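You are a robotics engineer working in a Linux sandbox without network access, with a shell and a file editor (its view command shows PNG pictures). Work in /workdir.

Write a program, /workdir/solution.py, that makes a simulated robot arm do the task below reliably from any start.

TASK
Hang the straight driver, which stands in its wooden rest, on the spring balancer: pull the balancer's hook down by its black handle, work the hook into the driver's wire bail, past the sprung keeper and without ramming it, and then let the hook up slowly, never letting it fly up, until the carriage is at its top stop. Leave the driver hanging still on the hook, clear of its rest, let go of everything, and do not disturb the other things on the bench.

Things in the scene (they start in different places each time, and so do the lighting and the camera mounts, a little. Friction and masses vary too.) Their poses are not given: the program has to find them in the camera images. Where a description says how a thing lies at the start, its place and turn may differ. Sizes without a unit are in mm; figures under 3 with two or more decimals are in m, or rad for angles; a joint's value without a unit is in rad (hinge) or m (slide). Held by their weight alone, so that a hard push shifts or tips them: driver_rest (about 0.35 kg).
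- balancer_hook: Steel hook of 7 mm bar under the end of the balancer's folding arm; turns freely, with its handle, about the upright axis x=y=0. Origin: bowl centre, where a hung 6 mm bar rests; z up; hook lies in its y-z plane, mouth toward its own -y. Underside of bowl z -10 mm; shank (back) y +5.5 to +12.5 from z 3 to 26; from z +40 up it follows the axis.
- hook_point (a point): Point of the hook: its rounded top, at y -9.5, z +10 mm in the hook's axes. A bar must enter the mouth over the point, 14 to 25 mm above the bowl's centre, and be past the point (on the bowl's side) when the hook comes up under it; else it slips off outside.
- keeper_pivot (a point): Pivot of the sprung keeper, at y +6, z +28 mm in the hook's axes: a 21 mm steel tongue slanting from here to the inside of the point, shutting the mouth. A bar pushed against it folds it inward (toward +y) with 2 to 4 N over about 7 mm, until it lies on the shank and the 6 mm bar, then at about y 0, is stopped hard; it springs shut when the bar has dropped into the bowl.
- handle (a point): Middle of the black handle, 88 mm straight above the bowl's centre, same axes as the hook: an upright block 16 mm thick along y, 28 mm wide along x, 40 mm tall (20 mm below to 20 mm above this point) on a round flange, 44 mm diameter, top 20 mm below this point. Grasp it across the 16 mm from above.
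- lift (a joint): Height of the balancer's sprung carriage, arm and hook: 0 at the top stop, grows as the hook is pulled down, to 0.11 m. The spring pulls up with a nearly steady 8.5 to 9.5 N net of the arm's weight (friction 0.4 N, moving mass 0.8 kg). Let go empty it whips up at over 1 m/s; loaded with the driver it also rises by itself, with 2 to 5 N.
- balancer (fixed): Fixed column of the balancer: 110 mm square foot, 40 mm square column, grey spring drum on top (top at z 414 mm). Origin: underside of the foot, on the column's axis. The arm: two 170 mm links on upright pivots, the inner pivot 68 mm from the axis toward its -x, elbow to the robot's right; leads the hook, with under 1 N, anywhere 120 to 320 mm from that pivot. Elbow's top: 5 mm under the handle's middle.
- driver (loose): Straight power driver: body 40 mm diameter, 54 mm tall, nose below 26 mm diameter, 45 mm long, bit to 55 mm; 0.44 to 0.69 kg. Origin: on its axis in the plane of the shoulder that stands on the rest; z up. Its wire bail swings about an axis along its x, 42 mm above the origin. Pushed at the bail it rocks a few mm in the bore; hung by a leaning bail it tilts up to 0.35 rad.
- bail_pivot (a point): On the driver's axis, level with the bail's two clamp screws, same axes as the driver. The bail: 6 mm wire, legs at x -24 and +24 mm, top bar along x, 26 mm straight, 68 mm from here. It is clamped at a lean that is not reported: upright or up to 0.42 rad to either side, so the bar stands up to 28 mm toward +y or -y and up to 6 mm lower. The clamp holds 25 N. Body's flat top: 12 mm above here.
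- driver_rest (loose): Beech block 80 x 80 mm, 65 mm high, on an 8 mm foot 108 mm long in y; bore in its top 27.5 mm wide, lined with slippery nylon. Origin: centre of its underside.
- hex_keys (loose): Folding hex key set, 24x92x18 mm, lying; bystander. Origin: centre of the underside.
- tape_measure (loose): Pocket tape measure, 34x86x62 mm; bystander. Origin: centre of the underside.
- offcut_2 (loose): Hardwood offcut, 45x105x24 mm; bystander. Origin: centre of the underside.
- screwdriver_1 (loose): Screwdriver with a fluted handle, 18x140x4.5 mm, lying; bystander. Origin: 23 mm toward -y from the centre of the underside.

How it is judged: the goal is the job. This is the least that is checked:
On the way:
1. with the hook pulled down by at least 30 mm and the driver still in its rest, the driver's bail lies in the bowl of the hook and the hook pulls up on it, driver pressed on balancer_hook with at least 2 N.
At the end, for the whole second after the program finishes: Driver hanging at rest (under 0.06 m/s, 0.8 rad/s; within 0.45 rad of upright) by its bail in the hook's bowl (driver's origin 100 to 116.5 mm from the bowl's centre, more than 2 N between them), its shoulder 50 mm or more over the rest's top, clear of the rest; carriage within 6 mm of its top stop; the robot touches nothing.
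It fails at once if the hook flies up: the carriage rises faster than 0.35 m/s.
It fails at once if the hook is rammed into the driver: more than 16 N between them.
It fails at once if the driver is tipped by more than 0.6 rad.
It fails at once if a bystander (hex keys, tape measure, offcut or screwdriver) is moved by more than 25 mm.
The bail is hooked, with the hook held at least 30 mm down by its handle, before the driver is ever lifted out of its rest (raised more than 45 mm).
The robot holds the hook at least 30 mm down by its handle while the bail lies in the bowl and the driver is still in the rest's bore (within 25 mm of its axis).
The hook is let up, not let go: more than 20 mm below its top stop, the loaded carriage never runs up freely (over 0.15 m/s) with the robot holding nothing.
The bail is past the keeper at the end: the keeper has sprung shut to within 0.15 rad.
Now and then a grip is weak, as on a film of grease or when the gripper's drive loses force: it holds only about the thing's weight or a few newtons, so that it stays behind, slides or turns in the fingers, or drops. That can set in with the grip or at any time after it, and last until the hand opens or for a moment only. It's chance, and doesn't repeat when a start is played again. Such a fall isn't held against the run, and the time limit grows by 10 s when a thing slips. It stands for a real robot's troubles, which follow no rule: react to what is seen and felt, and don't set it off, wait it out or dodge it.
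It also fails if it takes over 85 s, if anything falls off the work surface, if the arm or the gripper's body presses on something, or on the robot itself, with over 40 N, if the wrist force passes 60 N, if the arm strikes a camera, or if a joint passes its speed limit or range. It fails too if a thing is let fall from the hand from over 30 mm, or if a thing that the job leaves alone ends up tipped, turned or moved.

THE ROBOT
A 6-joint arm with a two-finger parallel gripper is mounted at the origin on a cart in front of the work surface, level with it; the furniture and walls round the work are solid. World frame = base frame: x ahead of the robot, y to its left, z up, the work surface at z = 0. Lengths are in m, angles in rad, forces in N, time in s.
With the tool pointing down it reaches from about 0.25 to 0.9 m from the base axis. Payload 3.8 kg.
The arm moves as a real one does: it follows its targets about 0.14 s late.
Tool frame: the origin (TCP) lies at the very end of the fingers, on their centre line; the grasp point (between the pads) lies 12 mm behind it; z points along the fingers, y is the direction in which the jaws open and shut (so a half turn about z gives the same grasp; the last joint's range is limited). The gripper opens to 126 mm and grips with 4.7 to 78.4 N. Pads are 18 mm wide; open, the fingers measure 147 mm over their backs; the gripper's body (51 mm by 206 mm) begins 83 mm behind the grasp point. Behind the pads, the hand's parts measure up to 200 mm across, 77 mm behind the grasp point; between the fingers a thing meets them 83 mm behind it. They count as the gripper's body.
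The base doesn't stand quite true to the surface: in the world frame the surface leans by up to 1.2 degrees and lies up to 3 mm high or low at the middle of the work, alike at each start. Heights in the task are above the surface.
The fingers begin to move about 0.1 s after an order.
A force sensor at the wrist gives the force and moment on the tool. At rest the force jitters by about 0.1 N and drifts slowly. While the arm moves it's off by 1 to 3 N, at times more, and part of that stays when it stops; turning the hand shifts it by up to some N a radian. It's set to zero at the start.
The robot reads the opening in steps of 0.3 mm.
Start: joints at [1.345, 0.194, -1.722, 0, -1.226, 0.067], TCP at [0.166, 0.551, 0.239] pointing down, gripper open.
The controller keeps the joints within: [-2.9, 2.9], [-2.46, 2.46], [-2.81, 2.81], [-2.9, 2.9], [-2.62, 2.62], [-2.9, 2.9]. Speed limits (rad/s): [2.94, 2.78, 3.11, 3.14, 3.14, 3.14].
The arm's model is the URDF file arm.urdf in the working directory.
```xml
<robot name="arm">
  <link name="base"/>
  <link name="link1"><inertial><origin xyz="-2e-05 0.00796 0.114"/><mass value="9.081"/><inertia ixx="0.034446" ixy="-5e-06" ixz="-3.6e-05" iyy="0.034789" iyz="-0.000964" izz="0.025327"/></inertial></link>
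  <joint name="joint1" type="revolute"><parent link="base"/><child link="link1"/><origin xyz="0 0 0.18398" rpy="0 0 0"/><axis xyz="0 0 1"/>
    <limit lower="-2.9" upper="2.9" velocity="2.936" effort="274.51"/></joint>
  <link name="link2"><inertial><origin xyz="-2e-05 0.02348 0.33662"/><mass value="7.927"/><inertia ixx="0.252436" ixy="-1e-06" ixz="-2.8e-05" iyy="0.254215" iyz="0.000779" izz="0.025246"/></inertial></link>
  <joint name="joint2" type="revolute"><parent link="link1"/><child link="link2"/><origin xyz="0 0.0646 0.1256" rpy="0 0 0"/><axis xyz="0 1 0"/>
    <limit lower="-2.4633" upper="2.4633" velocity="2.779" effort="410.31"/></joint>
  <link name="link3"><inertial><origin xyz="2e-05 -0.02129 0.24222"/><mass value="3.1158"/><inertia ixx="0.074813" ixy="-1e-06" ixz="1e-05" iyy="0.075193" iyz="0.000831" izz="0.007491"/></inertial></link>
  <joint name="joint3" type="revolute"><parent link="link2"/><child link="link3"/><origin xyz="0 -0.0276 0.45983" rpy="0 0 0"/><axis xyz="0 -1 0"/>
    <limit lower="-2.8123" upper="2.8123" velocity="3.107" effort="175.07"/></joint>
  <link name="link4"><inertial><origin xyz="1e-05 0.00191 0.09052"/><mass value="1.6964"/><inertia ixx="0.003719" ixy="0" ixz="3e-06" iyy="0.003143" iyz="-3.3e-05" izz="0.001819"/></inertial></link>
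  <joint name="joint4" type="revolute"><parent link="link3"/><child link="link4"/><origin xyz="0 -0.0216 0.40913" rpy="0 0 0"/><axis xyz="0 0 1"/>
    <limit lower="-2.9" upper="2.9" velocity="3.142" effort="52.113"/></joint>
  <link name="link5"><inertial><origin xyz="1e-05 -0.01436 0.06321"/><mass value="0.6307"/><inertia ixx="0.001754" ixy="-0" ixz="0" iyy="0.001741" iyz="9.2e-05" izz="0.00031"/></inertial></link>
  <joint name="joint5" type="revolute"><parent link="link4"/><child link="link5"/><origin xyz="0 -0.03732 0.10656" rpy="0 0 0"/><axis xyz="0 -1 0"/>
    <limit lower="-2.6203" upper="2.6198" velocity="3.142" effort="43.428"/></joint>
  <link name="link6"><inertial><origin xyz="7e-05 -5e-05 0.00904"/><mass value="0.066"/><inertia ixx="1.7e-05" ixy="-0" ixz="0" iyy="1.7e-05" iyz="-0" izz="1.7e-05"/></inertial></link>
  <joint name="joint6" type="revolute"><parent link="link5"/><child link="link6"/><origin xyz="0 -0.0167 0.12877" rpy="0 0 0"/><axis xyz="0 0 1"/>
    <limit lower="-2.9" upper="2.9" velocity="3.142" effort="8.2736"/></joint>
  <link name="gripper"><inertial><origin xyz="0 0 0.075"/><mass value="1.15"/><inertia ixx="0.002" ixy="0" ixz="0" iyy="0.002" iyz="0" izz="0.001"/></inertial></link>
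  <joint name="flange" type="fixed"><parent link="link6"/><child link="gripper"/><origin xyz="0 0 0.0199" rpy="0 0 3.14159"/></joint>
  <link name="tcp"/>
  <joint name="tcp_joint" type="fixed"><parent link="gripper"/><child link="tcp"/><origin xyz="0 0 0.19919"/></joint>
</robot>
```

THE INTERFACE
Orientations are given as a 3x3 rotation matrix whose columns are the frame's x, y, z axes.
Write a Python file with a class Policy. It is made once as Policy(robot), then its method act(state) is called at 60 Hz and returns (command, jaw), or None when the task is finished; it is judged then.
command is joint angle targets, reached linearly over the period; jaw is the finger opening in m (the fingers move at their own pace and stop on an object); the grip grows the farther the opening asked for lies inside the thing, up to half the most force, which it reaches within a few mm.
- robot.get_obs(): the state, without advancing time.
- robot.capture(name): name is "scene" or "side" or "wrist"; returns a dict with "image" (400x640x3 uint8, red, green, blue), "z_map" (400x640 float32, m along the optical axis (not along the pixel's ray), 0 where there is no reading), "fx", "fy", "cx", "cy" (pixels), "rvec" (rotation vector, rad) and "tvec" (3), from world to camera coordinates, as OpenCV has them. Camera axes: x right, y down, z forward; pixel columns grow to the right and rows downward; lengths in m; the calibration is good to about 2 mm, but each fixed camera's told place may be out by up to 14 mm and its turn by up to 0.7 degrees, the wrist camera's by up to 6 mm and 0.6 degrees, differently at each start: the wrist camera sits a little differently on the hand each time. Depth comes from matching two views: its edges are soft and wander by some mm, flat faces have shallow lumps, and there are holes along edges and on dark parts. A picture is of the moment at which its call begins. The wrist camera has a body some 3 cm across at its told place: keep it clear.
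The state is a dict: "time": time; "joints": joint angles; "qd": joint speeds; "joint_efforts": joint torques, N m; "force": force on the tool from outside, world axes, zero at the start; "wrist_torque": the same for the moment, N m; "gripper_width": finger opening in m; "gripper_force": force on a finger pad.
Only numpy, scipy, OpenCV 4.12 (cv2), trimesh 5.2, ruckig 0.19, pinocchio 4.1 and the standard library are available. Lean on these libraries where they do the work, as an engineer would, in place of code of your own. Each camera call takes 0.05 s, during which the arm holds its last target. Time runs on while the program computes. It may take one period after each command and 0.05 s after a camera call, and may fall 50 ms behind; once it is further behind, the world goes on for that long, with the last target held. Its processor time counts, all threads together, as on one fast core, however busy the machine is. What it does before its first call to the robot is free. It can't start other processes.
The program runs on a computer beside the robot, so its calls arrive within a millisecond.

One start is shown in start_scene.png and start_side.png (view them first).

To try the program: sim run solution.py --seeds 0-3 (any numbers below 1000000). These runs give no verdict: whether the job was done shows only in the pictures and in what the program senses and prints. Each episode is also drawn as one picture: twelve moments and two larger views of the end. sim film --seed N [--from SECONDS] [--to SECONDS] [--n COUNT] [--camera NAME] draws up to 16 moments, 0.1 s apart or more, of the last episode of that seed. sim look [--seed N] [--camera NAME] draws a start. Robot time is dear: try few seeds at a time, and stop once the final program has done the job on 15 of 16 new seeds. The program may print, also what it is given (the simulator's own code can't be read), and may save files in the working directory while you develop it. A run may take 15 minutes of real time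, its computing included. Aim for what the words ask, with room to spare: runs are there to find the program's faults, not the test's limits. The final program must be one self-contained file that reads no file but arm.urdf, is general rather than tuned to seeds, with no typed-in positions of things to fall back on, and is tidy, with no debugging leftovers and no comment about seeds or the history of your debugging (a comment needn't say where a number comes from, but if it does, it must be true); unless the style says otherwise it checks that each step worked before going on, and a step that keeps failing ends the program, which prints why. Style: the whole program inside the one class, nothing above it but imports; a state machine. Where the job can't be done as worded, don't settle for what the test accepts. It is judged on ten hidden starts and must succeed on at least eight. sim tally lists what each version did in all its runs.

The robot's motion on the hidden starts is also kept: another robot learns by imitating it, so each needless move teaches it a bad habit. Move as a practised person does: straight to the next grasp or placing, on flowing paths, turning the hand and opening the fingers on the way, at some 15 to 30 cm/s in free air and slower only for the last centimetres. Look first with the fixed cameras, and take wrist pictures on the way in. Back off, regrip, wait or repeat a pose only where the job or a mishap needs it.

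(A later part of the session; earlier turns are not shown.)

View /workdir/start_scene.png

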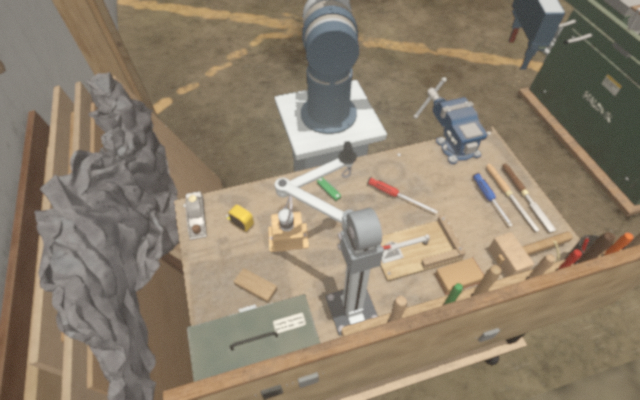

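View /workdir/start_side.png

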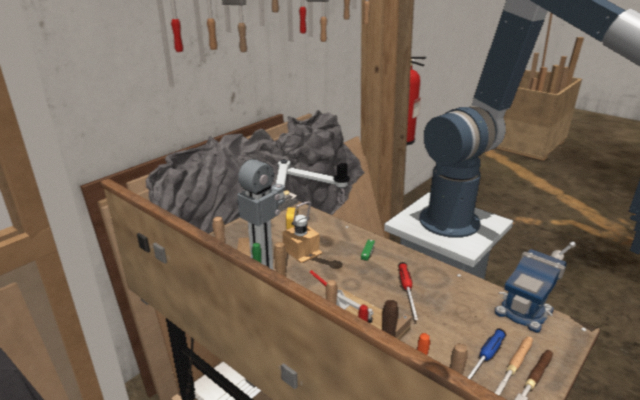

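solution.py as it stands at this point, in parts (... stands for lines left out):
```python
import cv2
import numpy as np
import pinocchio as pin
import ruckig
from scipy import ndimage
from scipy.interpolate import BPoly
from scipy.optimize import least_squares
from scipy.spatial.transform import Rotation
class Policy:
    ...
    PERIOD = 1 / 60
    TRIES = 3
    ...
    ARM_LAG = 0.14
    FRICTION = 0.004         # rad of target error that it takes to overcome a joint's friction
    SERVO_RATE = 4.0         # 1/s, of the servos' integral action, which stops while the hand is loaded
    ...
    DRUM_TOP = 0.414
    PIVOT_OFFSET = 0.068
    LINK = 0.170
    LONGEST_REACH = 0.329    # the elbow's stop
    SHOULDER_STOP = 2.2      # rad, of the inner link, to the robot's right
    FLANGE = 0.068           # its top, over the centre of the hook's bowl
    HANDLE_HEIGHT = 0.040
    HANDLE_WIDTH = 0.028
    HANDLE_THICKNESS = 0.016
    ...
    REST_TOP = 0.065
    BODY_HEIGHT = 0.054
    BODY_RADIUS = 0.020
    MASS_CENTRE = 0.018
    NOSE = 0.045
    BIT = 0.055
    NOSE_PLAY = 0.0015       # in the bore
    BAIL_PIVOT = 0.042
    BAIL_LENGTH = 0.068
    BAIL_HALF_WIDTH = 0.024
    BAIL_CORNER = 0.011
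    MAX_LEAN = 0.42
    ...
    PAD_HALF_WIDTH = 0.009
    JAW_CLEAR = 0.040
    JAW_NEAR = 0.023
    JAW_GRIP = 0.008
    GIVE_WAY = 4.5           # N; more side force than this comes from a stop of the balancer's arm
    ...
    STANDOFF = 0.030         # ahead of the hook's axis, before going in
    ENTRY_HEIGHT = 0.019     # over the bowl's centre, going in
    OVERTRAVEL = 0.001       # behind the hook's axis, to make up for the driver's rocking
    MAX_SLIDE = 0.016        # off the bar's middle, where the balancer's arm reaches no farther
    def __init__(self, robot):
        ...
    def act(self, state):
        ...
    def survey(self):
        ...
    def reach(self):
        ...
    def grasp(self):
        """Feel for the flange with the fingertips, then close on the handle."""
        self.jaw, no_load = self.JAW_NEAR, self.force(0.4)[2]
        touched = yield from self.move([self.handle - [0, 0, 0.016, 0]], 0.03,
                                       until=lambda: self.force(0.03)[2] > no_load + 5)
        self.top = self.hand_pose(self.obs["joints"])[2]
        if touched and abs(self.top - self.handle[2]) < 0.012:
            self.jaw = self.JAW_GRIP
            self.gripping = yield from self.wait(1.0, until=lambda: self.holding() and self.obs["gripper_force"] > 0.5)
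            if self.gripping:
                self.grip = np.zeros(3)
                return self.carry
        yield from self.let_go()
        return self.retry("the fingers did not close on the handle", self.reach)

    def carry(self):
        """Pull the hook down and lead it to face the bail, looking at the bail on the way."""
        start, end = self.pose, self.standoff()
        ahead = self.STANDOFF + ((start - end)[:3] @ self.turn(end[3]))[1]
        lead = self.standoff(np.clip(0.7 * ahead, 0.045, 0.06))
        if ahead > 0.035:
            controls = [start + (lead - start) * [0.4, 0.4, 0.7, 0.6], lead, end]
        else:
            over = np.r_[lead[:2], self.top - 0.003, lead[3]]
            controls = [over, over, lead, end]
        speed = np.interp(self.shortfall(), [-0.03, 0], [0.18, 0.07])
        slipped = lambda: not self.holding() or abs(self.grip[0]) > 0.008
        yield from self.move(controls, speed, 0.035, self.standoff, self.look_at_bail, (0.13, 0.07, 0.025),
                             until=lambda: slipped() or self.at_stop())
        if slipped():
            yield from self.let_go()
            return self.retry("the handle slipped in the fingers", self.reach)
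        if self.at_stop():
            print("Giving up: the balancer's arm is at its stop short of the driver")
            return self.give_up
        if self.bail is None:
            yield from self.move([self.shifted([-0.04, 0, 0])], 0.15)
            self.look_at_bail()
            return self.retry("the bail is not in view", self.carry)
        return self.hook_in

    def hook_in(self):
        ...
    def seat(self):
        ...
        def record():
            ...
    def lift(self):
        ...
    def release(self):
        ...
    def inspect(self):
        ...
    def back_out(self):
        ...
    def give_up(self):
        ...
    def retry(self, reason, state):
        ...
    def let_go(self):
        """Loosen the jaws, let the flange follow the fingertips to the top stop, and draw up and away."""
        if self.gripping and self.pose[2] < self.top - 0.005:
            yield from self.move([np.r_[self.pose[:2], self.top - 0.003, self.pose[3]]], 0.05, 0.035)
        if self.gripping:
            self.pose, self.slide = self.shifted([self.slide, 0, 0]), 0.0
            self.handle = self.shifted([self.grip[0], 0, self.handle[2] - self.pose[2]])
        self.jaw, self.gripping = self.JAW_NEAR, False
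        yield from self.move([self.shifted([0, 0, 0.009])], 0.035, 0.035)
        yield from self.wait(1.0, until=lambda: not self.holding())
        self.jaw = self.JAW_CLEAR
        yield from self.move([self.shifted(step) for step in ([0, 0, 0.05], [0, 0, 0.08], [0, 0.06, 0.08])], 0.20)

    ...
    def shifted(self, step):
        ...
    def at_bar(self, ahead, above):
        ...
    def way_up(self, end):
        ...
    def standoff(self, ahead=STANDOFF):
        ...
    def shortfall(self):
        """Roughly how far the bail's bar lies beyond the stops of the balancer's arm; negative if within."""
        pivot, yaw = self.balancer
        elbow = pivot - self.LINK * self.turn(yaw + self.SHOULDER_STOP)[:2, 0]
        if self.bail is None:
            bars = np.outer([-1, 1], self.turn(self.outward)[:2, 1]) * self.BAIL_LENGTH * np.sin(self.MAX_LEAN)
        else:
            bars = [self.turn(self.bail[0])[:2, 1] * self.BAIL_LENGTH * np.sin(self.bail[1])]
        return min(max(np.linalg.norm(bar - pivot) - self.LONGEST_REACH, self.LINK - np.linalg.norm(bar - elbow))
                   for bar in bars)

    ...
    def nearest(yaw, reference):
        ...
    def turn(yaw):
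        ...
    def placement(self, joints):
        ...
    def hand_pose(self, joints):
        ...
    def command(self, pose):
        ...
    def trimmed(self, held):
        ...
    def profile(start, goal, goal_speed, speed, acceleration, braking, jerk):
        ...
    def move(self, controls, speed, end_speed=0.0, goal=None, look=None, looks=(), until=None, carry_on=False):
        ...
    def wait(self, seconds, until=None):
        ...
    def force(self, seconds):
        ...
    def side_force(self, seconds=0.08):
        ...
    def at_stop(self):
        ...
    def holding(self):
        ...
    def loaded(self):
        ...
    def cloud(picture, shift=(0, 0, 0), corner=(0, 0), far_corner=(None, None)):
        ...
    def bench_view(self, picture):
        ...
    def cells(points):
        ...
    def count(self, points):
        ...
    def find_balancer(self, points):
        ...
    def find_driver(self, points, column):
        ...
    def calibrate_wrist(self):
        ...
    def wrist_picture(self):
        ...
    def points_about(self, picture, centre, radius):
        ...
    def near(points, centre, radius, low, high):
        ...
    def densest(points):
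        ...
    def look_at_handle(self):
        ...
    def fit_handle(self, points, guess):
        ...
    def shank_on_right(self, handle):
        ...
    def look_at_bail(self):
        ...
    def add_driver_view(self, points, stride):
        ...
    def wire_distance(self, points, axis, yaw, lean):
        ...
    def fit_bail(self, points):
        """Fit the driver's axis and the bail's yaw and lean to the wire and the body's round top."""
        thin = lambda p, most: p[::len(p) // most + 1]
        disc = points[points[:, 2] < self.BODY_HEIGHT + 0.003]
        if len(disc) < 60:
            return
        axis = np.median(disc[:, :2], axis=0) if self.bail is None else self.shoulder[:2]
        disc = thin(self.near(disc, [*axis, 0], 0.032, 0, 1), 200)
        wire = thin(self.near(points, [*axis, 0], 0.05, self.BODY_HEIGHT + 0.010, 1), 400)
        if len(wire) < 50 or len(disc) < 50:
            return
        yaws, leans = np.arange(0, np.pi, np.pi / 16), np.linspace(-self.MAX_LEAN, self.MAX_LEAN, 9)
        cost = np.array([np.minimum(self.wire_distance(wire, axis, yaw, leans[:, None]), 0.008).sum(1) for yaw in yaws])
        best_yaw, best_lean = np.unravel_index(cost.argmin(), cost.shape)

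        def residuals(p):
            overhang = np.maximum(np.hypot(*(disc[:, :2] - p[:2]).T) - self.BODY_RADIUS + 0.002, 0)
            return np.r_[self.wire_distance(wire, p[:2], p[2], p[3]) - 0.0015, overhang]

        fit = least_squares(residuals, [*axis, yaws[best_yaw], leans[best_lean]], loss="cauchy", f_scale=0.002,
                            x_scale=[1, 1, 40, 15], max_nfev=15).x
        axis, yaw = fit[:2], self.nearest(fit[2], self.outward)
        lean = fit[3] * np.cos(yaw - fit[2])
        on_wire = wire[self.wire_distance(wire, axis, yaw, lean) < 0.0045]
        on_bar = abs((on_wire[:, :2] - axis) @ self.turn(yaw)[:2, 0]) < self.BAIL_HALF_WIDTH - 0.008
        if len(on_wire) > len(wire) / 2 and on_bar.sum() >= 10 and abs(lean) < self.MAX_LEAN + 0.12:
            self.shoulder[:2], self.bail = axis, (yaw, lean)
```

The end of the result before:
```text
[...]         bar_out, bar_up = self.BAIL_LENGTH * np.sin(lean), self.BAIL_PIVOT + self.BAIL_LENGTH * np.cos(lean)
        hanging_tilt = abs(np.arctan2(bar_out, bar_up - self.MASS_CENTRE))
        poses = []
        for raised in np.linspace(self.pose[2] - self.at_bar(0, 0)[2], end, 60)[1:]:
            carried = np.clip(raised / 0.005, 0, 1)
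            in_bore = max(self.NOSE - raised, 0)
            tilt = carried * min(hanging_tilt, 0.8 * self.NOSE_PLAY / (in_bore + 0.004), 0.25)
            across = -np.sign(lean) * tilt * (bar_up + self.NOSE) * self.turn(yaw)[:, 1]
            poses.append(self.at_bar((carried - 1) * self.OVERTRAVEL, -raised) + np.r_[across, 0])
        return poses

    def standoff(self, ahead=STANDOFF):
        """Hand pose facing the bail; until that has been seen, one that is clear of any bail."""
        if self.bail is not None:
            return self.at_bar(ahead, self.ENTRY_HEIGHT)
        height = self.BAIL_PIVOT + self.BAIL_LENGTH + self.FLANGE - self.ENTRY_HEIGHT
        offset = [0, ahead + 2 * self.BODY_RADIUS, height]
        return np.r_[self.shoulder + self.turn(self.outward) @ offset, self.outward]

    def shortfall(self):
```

```bash
cd /workdir; python - <<'E'
s=open('solution.py').read()
def rep(a,b,n=1):
    global s
    assert s.count(a)==n,(a,s.count(a)); s=s.replace(a,b)
rep("[-0.03, 0], [0.18, 0.07]","[-0.018, -0.003], [0.18, 0.07]")
rep('''        axis = np.median(disc[:, :2], axis=0) if self.bail is None else self.shoulder[:2]
''','''        if self.bail is None:
            self.shoulder[:2] = np.median(disc[:, :2], axis=0)
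        axis = self.shoulder[:2]
''')
open('solution.py','w').write(s)
E
cat solution.py devtail.py > dev.py; cat >> dev.py <<'E'
    def carry(s):
        yield from s.wait(.1); s.jaw=.0168
        return (yield from super().carry())
E
sim run dev.py --seeds 5,6; sed -n '345,$p' solution.py; awk 'length>125' solution.py
```

```text
seed 5: ran (12.82 s)
  peaks (forces smoothed over 0.04 s; joint_speed as a share of its limit): {'wrist_N': 10.07, 'joint_speed': 0.36}
  printed:
       shank 172 0.0096 yaw -0.49
    3.52 grasp F [-0.3012 -0.7084 -0.7743] w 0.0399 slide 0.0000 short -0.094 pitch 0.00
       bail [ 0.4215 -0.2395  0.0574] [0.2474 0.3784] grip [-0.0002  0.     -0.0018]
    5.77 hook_in F [0.5977 0.8294 9.5885] w 0.0168 slide 0.0000 
    Done: the driver hangs still, its shoulder 62 mm over the rest
    11.37 end F [ 0.5767 -0.3063  0.1125] w 0.0399 slide 0.0000 
    gripforce [ 1.1222  1.4231  4.648  40.2183]
    tag 1512
seed 6: ran (12.07 s)
  peaks (forces smoothed over 0.04 s; joint_speed as a share of its limit): {'wrist_N': 10.22, 'joint_speed': 0.38}
  printed:
       shank 259 0.0102 yaw 0.15
    3.70 grasp F [-0.3719 -0.6028 -0.6253] w 0.0399 slide 0.0000 short -0.125 pitch 0.00
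       bail [ 0.4591 -0.2355  0.0614] [-0.3048  0.128 ] grip [-0.0011  0.      0.0049]
    5.62 hook_in F [ 0.779  -1.1118  9.6489] w 0.0168 slide 0.0000 
    Done: the driver hangs still, its shoulder 60 mm over the rest
    10.62 end F [ 0.1534 -0.9554  0.2015] w 0.0399 slide 0.0000 
    gripforce [ 1.2907  1.3944  4.8684 40.8167]
    tag 658
seed 5 drawn, picture: /workdir/pics/film_69_5.png
seed 6 drawn, picture: /workdir/pics/film_69_6.png
2 run
    def shortfall(self):
        """Roughly how far the bail's bar lies beyond the stops of the balancer's arm; negative if within."""
        pivot, yaw = self.balancer
        elbow = pivot - self.LINK * self.turn(yaw + self.SHOULDER_STOP)[:2, 0]
        if self.bail is None:
            bars = np.outer([-1, 1], self.turn(self.outward)[:2, 1]) * self.BAIL_LENGTH * np.sin(self.MAX_LEAN)
        else:
            bars = [self.turn(self.bail[0])[:2, 1] * self.BAIL_LENGTH * np.sin(self.bail[1])]
        return min(max(np.linalg.norm(bar - pivot) - self.LONGEST_REACH, self.LINK - np.linalg.norm(bar - elbow))
                   for bar in bars)

    @staticmethod
    def nearest(yaw, reference):
        """Of yaw and its half turns, the one nearest to reference."""
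        return reference + (yaw - reference + np.pi / 2) % np.pi - np.pi / 2

    @staticmethod
    def turn(yaw):
        return pin.utils.rotate("z", float(yaw))

    # ------------------------------------------------------------------ motion

    def placement(self, joints):
        pin.framesForwardKinematics(self.model, self.data, np.asarray(joints))
        return self.data.oMf[self.tcp].copy()

    def hand_pose(self, joints):
        hand = self.placement(joints)
        x_axis = hand.rotation[:, 0] @ self.level
        return np.r_[hand.translation @ self.level, np.arctan2(x_axis[1], x_axis[0])]

    def command(self, pose):
        """Set the joint targets for a pose close to the last one, giving way to a stop along the hand's x axis."""
        axes = self.turn(pose[3])
        if self.gripping:
            push = self.force(0.05) @ axes[:, 0]
            giving = np.clip(0.004 * (push - np.clip(push, -self.GIVE_WAY, self.GIVE_WAY)), -0.06, 0.06)
            self.slide = np.clip(self.slide + giving * self.PERIOD, -self.MAX_SLIDE, self.MAX_SLIDE)
        self.pitch += np.clip(self.wanted_pitch - self.pitch, -0.001, 0.001)
        rotation = axes @ pin.utils.rotate("y", float(-self.pitch)) @ np.diag([1.0, -1, -1])
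        target = pin.SE3(self.level @ rotation, self.level @ (pose[:3] + self.slide * axes[:, 0]))
        for _ in range(3):
            error = pin.log6(self.placement(self.joints).actInv(target)).vector
            jacobian = pin.computeFrameJacobian(self.model, self.data, self.joints, self.tcp)
            self.joints = self.joints + np.linalg.solve(jacobian, error)
        self.pose = pose

    def trimmed(self, held):
        """The joint targets, trimmed for friction: a step when a joint reverses, and integral action
        of our own while the hand's load has stopped that of the servos."""
        now = self.obs["time"]
        self.sent = self.sent[-40:] + [(now + 0.001, held), (now + self.PERIOD, self.joints)]
        times, targets = zip(*self.sent)
        due = np.array([np.interp(now - self.ARM_LAG, times, joint) for joint in np.transpose(targets)])
        pulled = self.gripping and self.force(0.05)[2] > 5
        error = 0.75 * (due - self.obs["joints"]) if self.side_force() < self.GIVE_WAY else 0
        friction = np.clip(self.friction + (self.joints - held) / 0.0004, -1, 1)
        self.trim += self.FRICTION * (friction - self.friction)
        self.trim += self.SERVO_RATE * self.PERIOD * (error if pulled else -self.trim)
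        self.trim, self.friction = np.clip(self.trim, -0.015, 0.015), friction
        return self.joints + self.trim

    @staticmethod
    def profile(start, goal, goal_speed, speed, acceleration, braking, jerk):
        """Jerk-limited motion from start = (position, velocity, acceleration) to goal."""
        request, motion = ruckig.InputParameter(len(goal)), ruckig.Trajectory(len(goal))
        request.current_position, request.current_velocity, request.current_acceleration = start
        request.target_position, request.target_velocity = goal, goal_speed
        request.max_velocity, request.max_jerk = speed, jerk
        request.max_acceleration, request.min_acceleration = acceleration, [-b for b in braking]
        ruckig.Ruckig(len(goal)).calculate(request, motion)
        return motion

    def move(self, controls, speed, end_speed=0.0, goal=None, look=None, looks=(), until=None, carry_on=False):
        """Follow the Bezier curve from the present pose through the given control poses.

        look() is called at each of the distances in looks before the end, and the curve is then
        eased over to end at goal(). Returns True if until() cut the move short; with carry_on the
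        next move then starts at the present speed.
        """
        curve = BPoly(np.array([self.pose, *controls])[:, None], [0, 1])(np.linspace(0, 1, 200))
        along = np.r_[0, np.cumsum(np.linalg.norm(np.diff(curve, axis=0) * [1, 1, 1, 0.08], axis=1))]
        length = along[-1]
        end_speed = min(end_speed, 4 * length)
        progress = self.profile(([0], [min(self.speed, 6 * length)], [0]), [length], [end_speed],
                                [speed], [0.6], [0.3], [2.5])
        scale, still = np.array([1, 1, 1, 10]), np.zeros(4)
        ease = lambda start, offset: self.profile(start, offset, still, 0.12 * scale, 0.5 * scale, 0.5 * scale, 6 * scale)
        easing, eased_at = ease((still, still, still), still), 0.0
        looks = [d for d in looks if d < length] or list(looks[-1:])
        began = self.obs["time"]
        while True:
            now = self.obs["time"] - began + self.PERIOD
            (done,), (self.speed,), _ = progress.at_time(min(now, progress.duration))
            offset = easing.at_time(min(now - eased_at, easing.duration))
            self.left = length - done
            self.command(np.array([np.interp(done, along, axis) for axis in curve.T]) + offset[0])
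            yield
            if until and until():
                self.speed = self.speed if carry_on else 0.0
                return True
            if looks and self.left <= looks[0]:
                looks.pop(0)
                look()
                easing, eased_at = ease(offset, goal() - curve[-1]), self.obs["time"] - began
            elif now >= max(progress.duration, eased_at + easing.duration):
                self.speed = self.speed if now < progress.duration + 0.1 else 0.0
                return False

    def wait(self, seconds, until=None):
        """Hold still; returns True if until() came true in time."""
        end = self.obs["time"] + seconds
        while self.obs["time"] < end:
            if until and until():
                return True
            self.speed = 0.0
            yield
        return False

    # ------------------------------------------------------------------ touch

    def force(self, seconds):
        """Median wrist force over the last so many seconds."""
        return np.median(self.forces[-round(seconds / self.PERIOD):], axis=0)

    def side_force(self, seconds=0.08):
        return np.linalg.norm(self.force(seconds)[:2])

    def at_stop(self):
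        """Whether the balancer's arm holds the hand back by more than it can give way."""
        return self.side_force() > 30 or (abs(self.slide) >= self.MAX_SLIDE and self.side_force(0.3) > 13)

    def holding(self):
        return abs(self.obs["gripper_width"] - self.HANDLE_THICKNESS) < 0.004

    def loaded(self):
        """Whether the driver's weight has taken its share of the spring's pull off the hand."""
        return self.force(0.25)[2] < self.pull - 2.8

    # ------------------------------------------------------------------ fixed cameras

    @staticmethod
    def cloud(picture, shift=(0, 0, 0), corner=(0, 0), far_corner=(None, None)):
        """World points of a picture's depth readings, between two pixel corners (column, row)."""
        depth = picture["z_map"][corner[1]:far_corner[1], corner[0]:far_corner[0]]
        v, u = np.nonzero(depth)
        z = depth[v, u]
        x, y = (u + corner[0] - picture["cx"]) / picture["fx"], (v + corner[1] - picture["cy"]) / picture["fy"]
        return (np.c_[x * z, y * z, z] + shift - picture["tvec"]) @ Rotation.from_rotvec(picture["rvec"]).as_matrix()

    def bench_view(self, picture):
        """Points within the arm's reach, with z as height over the bench, and the bench's plane."""
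        points = self.cloud(picture)
        points = points[(points[:, 0] > 0.2) & (np.hypot(*points[:, :2].T) < 0.9) & (points[:, 2] > -0.05)]
        low = points[points[:, 2] < 0.04][::5]
        terms = np.c_[low[:, :2], np.ones(len(low))]
        plane = np.array([0, 0, np.median(low[:, 2])])
        for band in (0.015, 0.008, 0.005, 0.003, 0.003):
            flat = abs(terms @ plane - low[:, 2]) < band
            plane = np.linalg.lstsq(terms[flat], low[flat, 2], rcond=None)[0]
        points[:, 2] -= points[:, :2] @ plane[:2] + plane[2]
        return points, plane

    @staticmethod
    def cells(points):
        """Indices into a 200 x 400 grid of 5 mm cells that covers the arm's reach."""
        return tuple(np.floor((points[:, :2] + [0, 1]) / 0.005).astype(int).T)

    def count(self, points):
        grid = np.zeros((200, 400), np.float32)
        np.add.at(grid, self.cells(points), 1)
        return grid

    def find_balancer(self, points):
        """The column's x, y, by its drum; its yaw, by the carriage's faces; and the handle's top,
        the highest thing on the arm before it."""
        high = points[points[:, 2] > 0.65 * self.DRUM_TOP]
        grid, _ = ndimage.label(ndimage.binary_dilation(self.count(high) >= 2), np.ones((3, 3)))
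        labels = grid[self.cells(high)]
        parts = [high[labels == label] for label in np.flatnonzero(np.bincount(labels)[1:] > 100) + 1]
        for part in parts:
            drum = part[part[:, 2] > self.DRUM_TOP - 0.012]
            if len(drum) < 60 or np.percentile(drum[:, 2], 95) > self.DRUM_TOP + 0.01 or drum.std(0).max() > 0.03:
                continue
            column = np.median(drum[:, :2], axis=0)
            distance = lambda p: np.linalg.norm(p[:, :2] - column, axis=1)
            arm = np.vstack([p for p in parts if p is part or distance(p).max() < 0.42])
            arm = arm[(distance(arm) > 0.12) & (arm[:, :2] @ column < column @ column) & (arm[:, 2] < self.DRUM_TOP - 0.05)]
            if len(arm) > 100:
                top = np.sort(arm[:, 2])[-5]
                carriage = part[(distance(part) < 0.06) & (part[:, 2] < top)]
                flatness = lambda yaw: sum((np.unique(side // 0.002, return_counts=True)[1] ** 2).sum()
                                           for side in (carriage @ self.turn(yaw))[:, :2].T)
                yaw = max(np.arctan2(column[1], column[0]) + np.arange(-0.78, 0.78, 0.02), key=flatness)
                return column, yaw, np.r_[np.median(arm[arm[:, 2] > top - 0.008, :2], axis=0), top]
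        return None

    def find_driver(self, points, column):
        """Score and x, y of the best match for the driver: a small top, ringed by the top of the rest."""
        points = points[np.linalg.norm(points[:, :2] - column, axis=1) < 0.45]
        layer = lambda height: (self.count(points[abs(points[:, 2] - height) < 0.007]) > 0).astype(np.float32)
        cover = lambda grid, shape: cv2.filter2D(grid, -1, shape.astype(np.float32) / shape.sum())
        radius = 0.005 * np.hypot(*np.mgrid[-9:10, -9:10])
        body, ring = radius <= self.BODY_RADIUS, (radius > 0.027) & (radius <= 0.040)
        top = layer(self.REST_TOP + self.BODY_HEIGHT)
        score = (cover(top, body) - cover(top, ring)) * cover(layer(self.REST_TOP), ring)
        return score.max(), (np.array(np.unravel_index(score.argmax(), score.shape)) + 0.5) * 0.005 - [0, 1]

    # ------------------------------------------------------------------ wrist camera

    def calibrate_wrist(self):
        """Measure how far the wrist camera sits off its told place, from the open fingers' faces."""
        hand = self.placement(self.robot.get_obs()["joints"])
        picture, _ = self.wrist_picture()
        points = (self.cloud(picture) - hand.translation) @ hand.rotation
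        points = points[(abs(points[:, 2] + 0.025) < 0.013) & (abs(points[:, 0]) < 0.02)]
        errors = []
        for side in (-1, 1):
            x, y = points[:, 0], side * points[:, 1] - self.obs["gripper_width"] / 2
            x, y = x[abs(y) < 0.02], y[abs(y) < 0.02]
            front = np.median(x[y > np.percentile(y, 10) + 0.003])
            inner = np.median(y[abs(x - front + self.PAD_HALF_WIDTH) < 0.005])
            errors.append([front - self.PAD_HALF_WIDTH, side * inner, 0])
        self.camera_shift = -Rotation.from_rotvec(picture["rvec"]).apply(hand.rotation @ np.mean(errors, axis=0))

    def wrist_picture(self):
        """A wrist picture and the hand's pose at that moment."""
        hand = self.hand_pose(self.robot.get_obs()["joints"])
        picture = self.robot.capture("wrist")
        self.obs = self.robot.get_obs()
        return picture, hand

    def points_about(self, picture, centre, radius):
        """Bench-frame points from the part of a wrist picture that shows a ball about centre."""
        x, y, z = Rotation.from_rotvec(picture["rvec"]).apply(self.level @ centre[:3]) + picture["tvec"]
        pixel = np.array([picture["cx"] + picture["fx"] * x / z, picture["cy"] + picture["fy"] * y / z])
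        size = 1.4 * picture["fx"] * radius / z
        corners = np.clip([pixel - size, pixel + size], 0, 10000).astype(int)
        return self.cloud(picture, self.camera_shift, *corners) @ self.level

    @staticmethod
    def near(points, centre, radius, low, high):
        """The points in an upright cylinder about centre, from low to high above it."""
        points = points[(points[:, 2] > centre[2] + low) & (points[:, 2] < centre[2] + high)]
        return points[np.hypot(*(points[:, :2] - centre[:2]).T) < radius]

    @staticmethod
    def densest(points):
        """The height of the best-filled thin layer."""
        heights = np.sort(points[:, 2])
        ends = np.searchsorted(heights, heights + 0.003)
        first = np.argmax(ends - np.arange(len(heights)))
        return np.median(heights[first:ends[first]])

    def look_at_handle(self):
        """Refine the handle's pose, and take in what shows of the driver."""
        picture, _ = self.wrist_picture()
        points = self.points_about(picture, self.handle, 0.08)
        self.hook_views.append(self.near(points, self.handle, 0.05, -0.08, -0.02))
        handle = self.fit_handle(points, self.handle)
        if handle is not None:
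            if self.shank_on_right(handle):
                handle[3] -= np.pi * np.sign(handle[3] - self.outward)
            self.handle, self.handle_seen = handle, True
        self.add_driver_view(self.points_about(picture, self.shoulder + [0, 0, 0.05], 0.08), stride=3)

    def fit_handle(self, points, guess):
        """Pose of the flange's top, from the outline of the handle's top face."""
        upper = self.near(points, guess, 0.07, self.HANDLE_HEIGHT - 0.02, self.HANDLE_HEIGHT + 0.022)
        if len(upper) < 100:
            return None
        top = self.densest(upper)
        face = upper[abs(upper[:, 2] - top) < 0.003, :2]
        face = face[np.linalg.norm(face - np.median(face, axis=0), axis=1) < 0.021]
        if len(face) < 60:
            return None
        centre, size, angle = cv2.minAreaRect((face * 1000).astype(np.float32))
        if not (22 < max(size) < 33 and 10 < min(size) < 20):
            return None
        yaw = np.radians(angle + 90 * (size[1] > size[0]))
        return np.r_[np.array(centre) / 1000, top - self.HANDLE_HEIGHT, self.nearest(yaw, guess[3])]

    def shank_on_right(self, handle):
        """The handle looks the same half a turn round, but the hook's shank stands off its axis."""
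        bowl = handle[:3] - [0, 0, self.FLANGE]
        shank = self.near(np.vstack(self.hook_views), bowl, 0.016, 0.015, 0.030)
        return len(shank) >= 30 and np.median((shank - bowl) @ self.turn(handle[3])[:, 1]) < 0

    def look_at_bail(self):
        """Measure the handle in the fingers and the bail in one picture, so that camera errors cancel."""
        picture, hand = self.wrist_picture()
        local = (self.points_about(picture, hand[:3] + [0, 0, 0.025], 0.03) - hand[:3]) @ self.turn(hand[3])
        local = local[(abs(local[:, 1]) < 0.005) & (abs(local[:, 0]) < 0.03)]
        front, top = local[abs(local[:, 2] - 0.02) < 0.008], local[abs(local[:, 2] - self.HANDLE_HEIGHT) < 0.01]
        if len(front) > 15 and len(top) > 30:
            self.grip = np.array([np.median(front[:, 0]) - self.HANDLE_WIDTH / 2, 0, self.densest(top) - self.HANDLE_HEIGHT])
        points = self.points_about(picture, self.shoulder + [0, 0, 0.05], 0.07)
        on_hook = (np.hypot(*(points[:, :2] - hand[:2]).T) < 0.024) & (points[:, 2] > hand[2] - self.FLANGE - 0.02)
        self.add_driver_view(points[~on_hook], stride=1)

    def add_driver_view(self, points, stride):
        """Pool the points on the body's top and the bail with those of earlier pictures, and fit them:
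        the balancer's arm hides some part in most. Far pictures are thinned by the stride."""
        rest = self.near(points, self.shoulder, 0.04, -0.025, 0.025)
        if len(rest) < 150:
            return
        self.shoulder[2] = self.densest(rest)
        upper = self.near(points, self.shoulder, 0.065, self.BODY_HEIGHT - 0.003, self.BAIL_PIVOT + self.BAIL_LENGTH + 0.006)
        self.driver_views.append(upper[::stride] - [0, 0, self.shoulder[2]])
        self.fit_bail(np.vstack(self.driver_views))

    def wire_distance(self, points, axis, yaw, lean):
        """Distance of the points (z over the shoulder) from the centre line of the bail's wire."""
        x, y, z = ((points - [*axis, self.BAIL_PIVOT]) @ self.turn(yaw)).T
        up, off = y * np.sin(lean) + z * np.cos(lean), y * np.cos(lean) - z * np.sin(lean)
        a, b = abs(x) - self.BAIL_HALF_WIDTH + self.BAIL_CORNER, up - self.BAIL_LENGTH + self.BAIL_CORNER
        in_plane = np.hypot(np.maximum(a, 0), np.maximum(b, 0)) + np.minimum(np.maximum(a, b), 0) - self.BAIL_CORNER
        return np.hypot(in_plane, off)

    def fit_bail(self, points):
        """Fit the driver's axis and the bail's yaw and lean to the wire and the body's round top."""
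        thin = lambda p, most: p[::len(p) // most + 1]
        disc = points[points[:, 2] < self.BODY_HEIGHT + 0.003]
        if len(disc) < 60:
            return
        if self.bail is None:
            self.shoulder[:2] = np.median(disc[:, :2], axis=0)
        axis = self.shoulder[:2]
        disc = thin(self.near(disc, [*axis, 0], 0.032, 0, 1), 200)
        wire = thin(self.near(points, [*axis, 0], 0.05, self.BODY_HEIGHT + 0.010, 1), 400)
        if len(wire) < 50 or len(disc) < 50:
            return
        yaws, leans = np.arange(0, np.pi, np.pi / 16), np.linspace(-self.MAX_LEAN, self.MAX_LEAN, 9)
        cost = np.array([np.minimum(self.wire_distance(wire, axis, yaw, leans[:, None]), 0.008).sum(1) for yaw in yaws])
        best_yaw, best_lean = np.unravel_index(cost.argmin(), cost.shape)

        def residuals(p):
            overhang = np.maximum(np.hypot(*(disc[:, :2] - p[:2]).T) - self.BODY_RADIUS + 0.002, 0)
            return np.r_[self.wire_distance(wire, p[:2], p[2], p[3]) - 0.0015, overhang]

        fit = least_squares(residuals, [*axis, yaws[best_yaw], leans[best_lean]], loss="cauchy", f_scale=0.002,
                            x_scale=[1, 1, 40, 15], max_nfev=15).x
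        axis, yaw = fit[:2], self.nearest(fit[2], self.outward)
        lean = fit[3] * np.cos(yaw - fit[2])
        on_wire = wire[self.wire_distance(wire, axis, yaw, lean) < 0.0045]
        on_bar = abs((on_wire[:, :2] - axis) @ self.turn(yaw)[:2, 0]) < self.BAIL_HALF_WIDTH - 0.008
        if len(on_wire) > len(wire) / 2 and on_bar.sum() >= 10 and abs(lean) < self.MAX_LEAN + 0.12:
            self.shoulder[:2], self.bail = axis, (yaw, lean)
```

```bash
cd /workdir; python - <<'E'
s=open('solution.py').read()
def rep(a,b,n=1):
    global s
    assert s.count(a)==n,(a,s.count(a)); s=s.replace(a,b)
rep("        ruckig.Ruckig(len(goal))","        request.synchronization = ruckig.Synchronization.No\n        ruckig.Ruckig(len(goal))")
rep('''        scale, still = np.array([1, 1, 1, 10]), np.zeros(4)
        ease = lambda start, offset: self.profile(start, offset, still, 0.12 * scale, 0.5 * scale, 0.5 * scale, 6 * scale)
''','''        still, limits = np.zeros(4), np.outer([0.12, 0.5, 0.5, 6], [1, 1, 1, 10])
        ease = lambda start, offset: self.profile(start, offset, still, *limits)
''')
rep('''            arm = arm[(distance(arm) > 0.12) & (arm[:, :2] @ column < column @ column) & (arm[:, 2] < self.DRUM_TOP - 0.05)]
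''','''            before_column = (distance(arm) > 0.12) & (arm[:, :2] @ column < column @ column)
            arm = arm[before_column & (arm[:, 2] < self.DRUM_TOP - 0.05)]
''')
rep('''            self.grip = np.array([np.median(front[:, 0]) - self.HANDLE_WIDTH / 2, 0, self.densest(top) - self.HANDLE_HEIGHT])
''','''            corner = np.array([np.median(front[:, 0]), 0, self.densest(top)])
            self.grip = corner - [self.HANDLE_WIDTH / 2, 0, self.HANDLE_HEIGHT]
''')
rep('''        upper = self.near(points, self.shoulder, 0.065, self.BODY_HEIGHT - 0.003, self.BAIL_PIVOT + self.BAIL_LENGTH + 0.006)
''','''        bail_top = self.BAIL_PIVOT + self.BAIL_LENGTH
        upper = self.near(points, self.shoulder, 0.065, self.BODY_HEIGHT - 0.003, bail_top + 0.006)
''')
rep('''            self.gripping = yield from self.wait(1.0, until=lambda: self.holding() and self.obs["gripper_force"] > 0.5)
''','''            closed = lambda: self.holding() and self.obs["gripper_force"] > 0.5
            self.gripping = yield from self.wait(1.0, until=closed)
''')
rep('''        if self.gripping and self.pose[2] < self.top - 0.005:
            yield from self.move([np.r_[self.pose[:2], self.top - 0.003, self.pose[3]]], 0.05, 0.035)
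        if self.gripping:
''','''        if self.gripping:
            if self.pose[2] < self.top - 0.005:
                yield from self.move([np.r_[self.pose[:2], self.top - 0.003, self.pose[3]]], 0.05, 0.035)
''')
open('solution.py','w').write(s)
E
awk 'length>120' solution.py; python - <<'E'
from solution import *
r=np.random.default_rng(0);bad=0;z=np.zeros(4);L=np.outer([0.12, 0.5, 0.5, 6], [1, 1, 1, 10])
for i in range(20000):
    try:
        m=Policy.profile((z,z,z),z,z,*L)
        for k in range(3):
            m=Policy.profile(m.at_time(min(r.random()*.5,m.duration)),r.normal(size=4)*10**r.uniform(-6,-1.2)*[1,1,1,10],z,*L)
        l=10**r.uniform(-6,0);Policy.profile(([0],[min(r.choice([0,.03,.04]),6*l)],[0]),[l],[min(r.choice([0,.03,.035]),4*l)],[r.choice([.035,.04,.3])],[.6],[.3],[2.5])
    except Exception as e: bad+=1
print('ruckig errors',bad)
E
sim run solution.py --seeds 2000-2007
```

```text
ruckig errors 0
seed 2000: ran (11.93 s)
  peaks (forces smoothed over 0.04 s; joint_speed as a share of its limit): {'wrist_N': 9.7, 'joint_speed': 0.49}
  printed:
    Trying again: the fingers did not close on the handle
    Trying again: the wrist camera did not find the handle
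    Trying again: the wrist camera did not find the handle
    Giving up: the wrist camera did not find the handle
seed 2001: ran (13.57 s)
  peaks (forces smoothed over 0.04 s; joint_speed as a share of its limit): {'wrist_N': 10.32, 'joint_speed': 0.4}
  printed:
    Done: the driver hangs still, its shoulder 62 mm over the rest
seed 2002: ran (12.08 s)
  peaks (forces smoothed over 0.04 s; joint_speed as a share of its limit): {'wrist_N': 9.68, 'joint_speed': 0.4}
  printed:
    Done: the driver hangs still, its shoulder 59 mm over the rest
seed 2003: ran (16.07 s)
  peaks (forces smoothed over 0.04 s; joint_speed as a share of its limit): {'wrist_N': 10.1, 'joint_speed': 0.35}
  printed:
    Trying again: the fingers did not close on the handle
    Giving up: the driver hangs wrongly, 36 mm over its rest
seed 2004: ran (11.98 s)
  peaks (forces smoothed over 0.04 s; joint_speed as a share of its limit): {'wrist_N': 9.39, 'joint_speed': 0.41}
  printed:
    Trying again: the fingers did not close on the handle
    Trying again: the wrist camera did not find the handle
    Trying again: the wrist camera did not find the handle
    Giving up: the wrist camera did not find the handle
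seed 2005: ran (11.73 s)
  peaks (forces smoothed over 0.04 s; joint_speed as a share of its limit): {'wrist_N': 10.18, 'joint_speed': 0.3}
  printed:
    Done: the driver hangs still, its shoulder 59 mm over the rest
seed 2006: ran (11.98 s)
  peaks (forces smoothed over 0.04 s; joint_speed as a share of its limit): {'wrist_N': 9.83, 'joint_speed': 0.38}
  printed:
    Done: the driver hangs still, its shoulder 60 mm over the rest
seed 2007: ran (12.82 s)
  peaks (forces smoothed over 0.04 s; joint_speed as a share of its limit): {'wrist_N': 35.57, 'joint_speed': 0.29}
  printed:
    Giving up: the balancer's arm is at its stop short of the driver
seed 2000 drawn, picture: /workdir/pics/film_77_2000.png
seed 2001 drawn, picture: /workdir/pics/film_77_2001.png
seed 2002 drawn, picture: /workdir/pics/film_77_2002.png
seed 2003 drawn, picture: /workdir/pics/film_77_2003.png
seed 2004 drawn, picture: /workdir/pics/film_77_2004.png
seed 2005 drawn, picture: /workdir/pics/film_77_2005.png
seed 2006 drawn, picture: /workdir/pics/film_77_2006.png
seed 2007 drawn, picture: /workdir/pics/film_77_2007.png
8 run
```

```bash
cd /workdir; sim film --seed 2000 --from 3.0 --to 6.5 --n 16 --camera wrist; sim film --seed 2003 --from 3.0 --to 6.5 --n 16 --camera wrist; ls -t pics | head -3
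```

View /workdir/pics/film_77_2003.png

```text
picture: /workdir/pics/part_3_2000.png
picture: /workdir/pics/part_4_2003.png
part_4_2003.png
part_3_2000.png
film_77_2007.png
```

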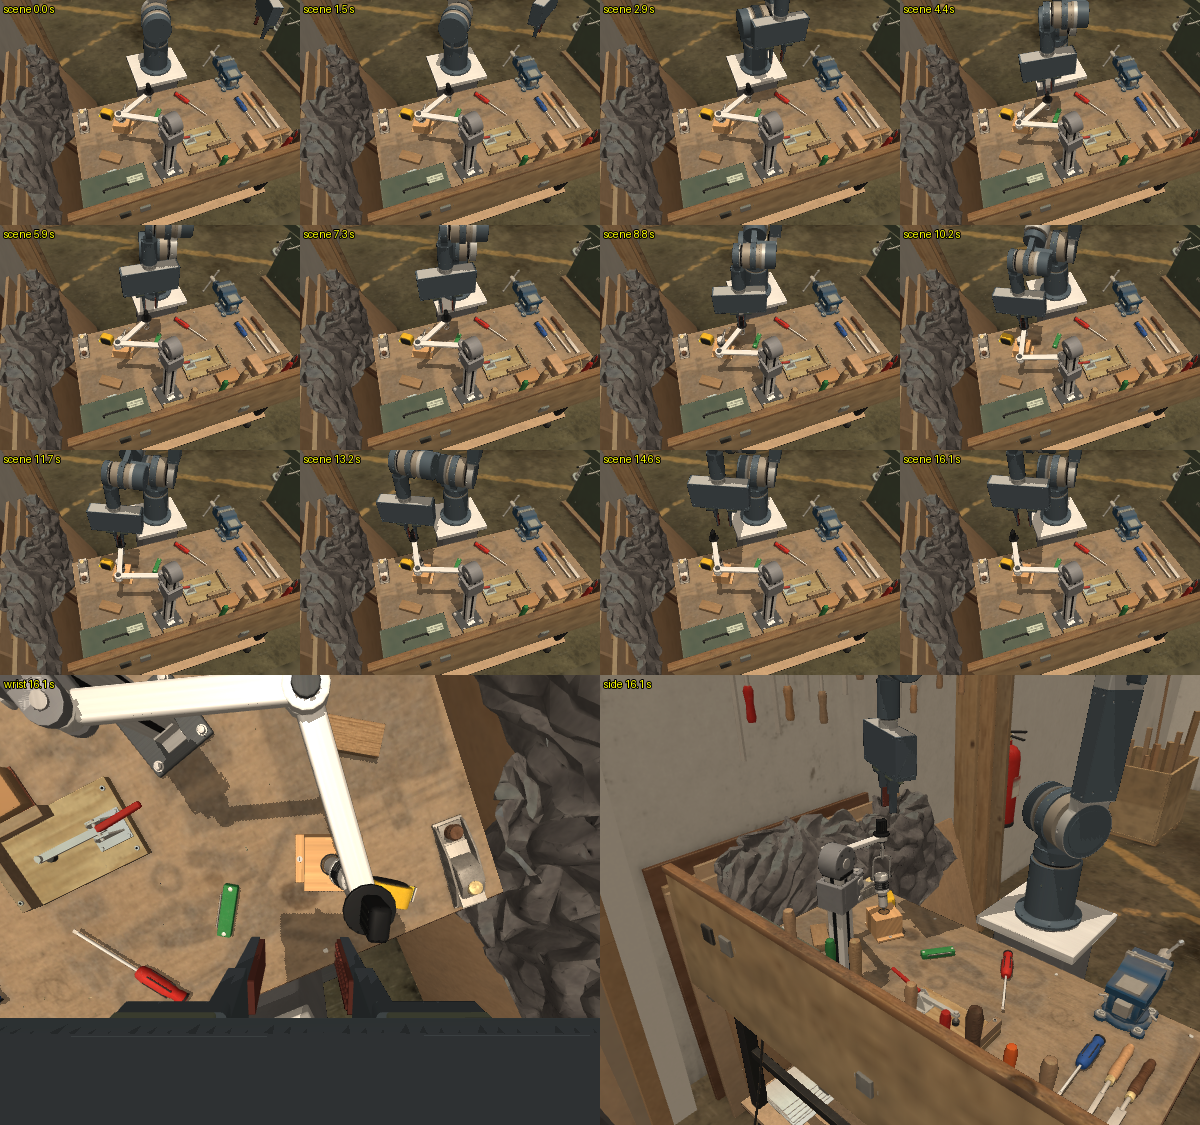

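View /workdir/pics/part_3_2000.png

View /workdir/pics/part_4_2003.png

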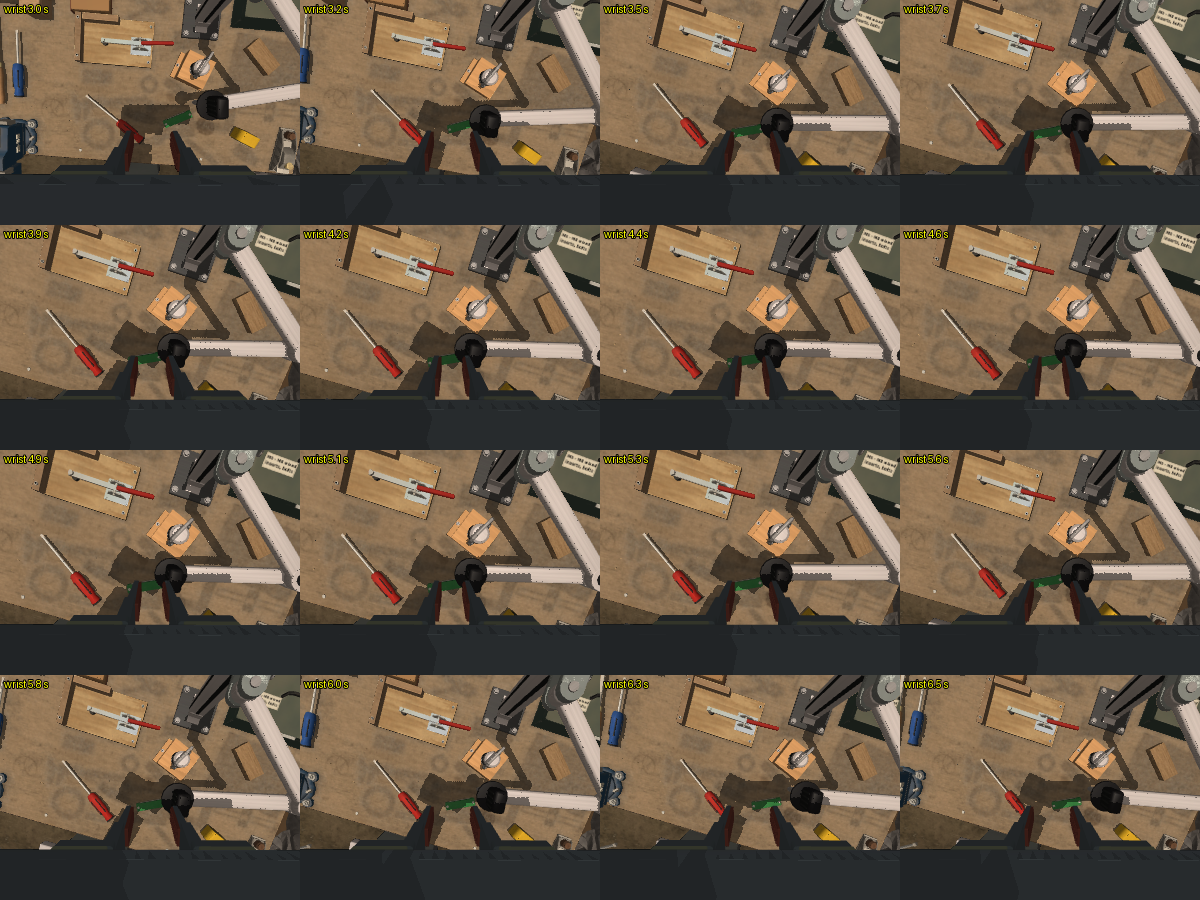

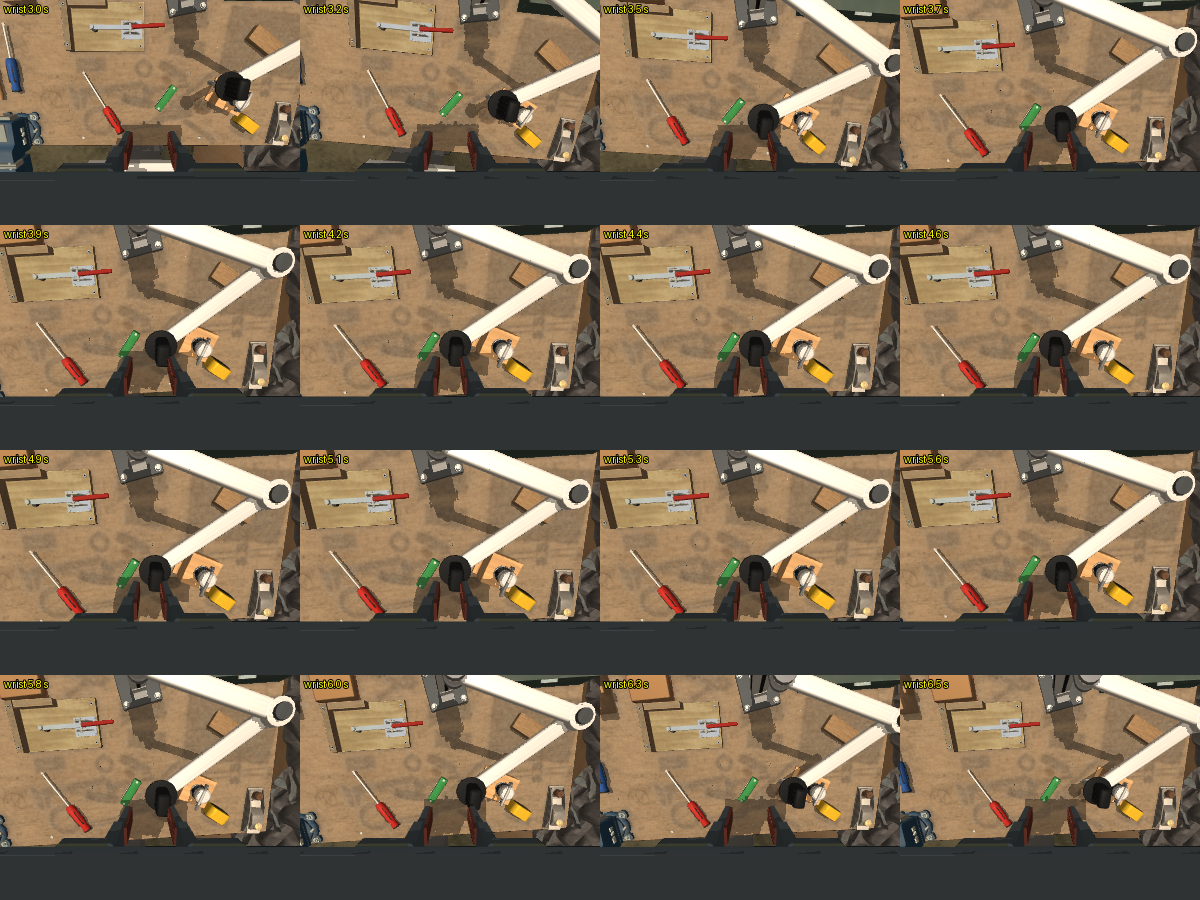

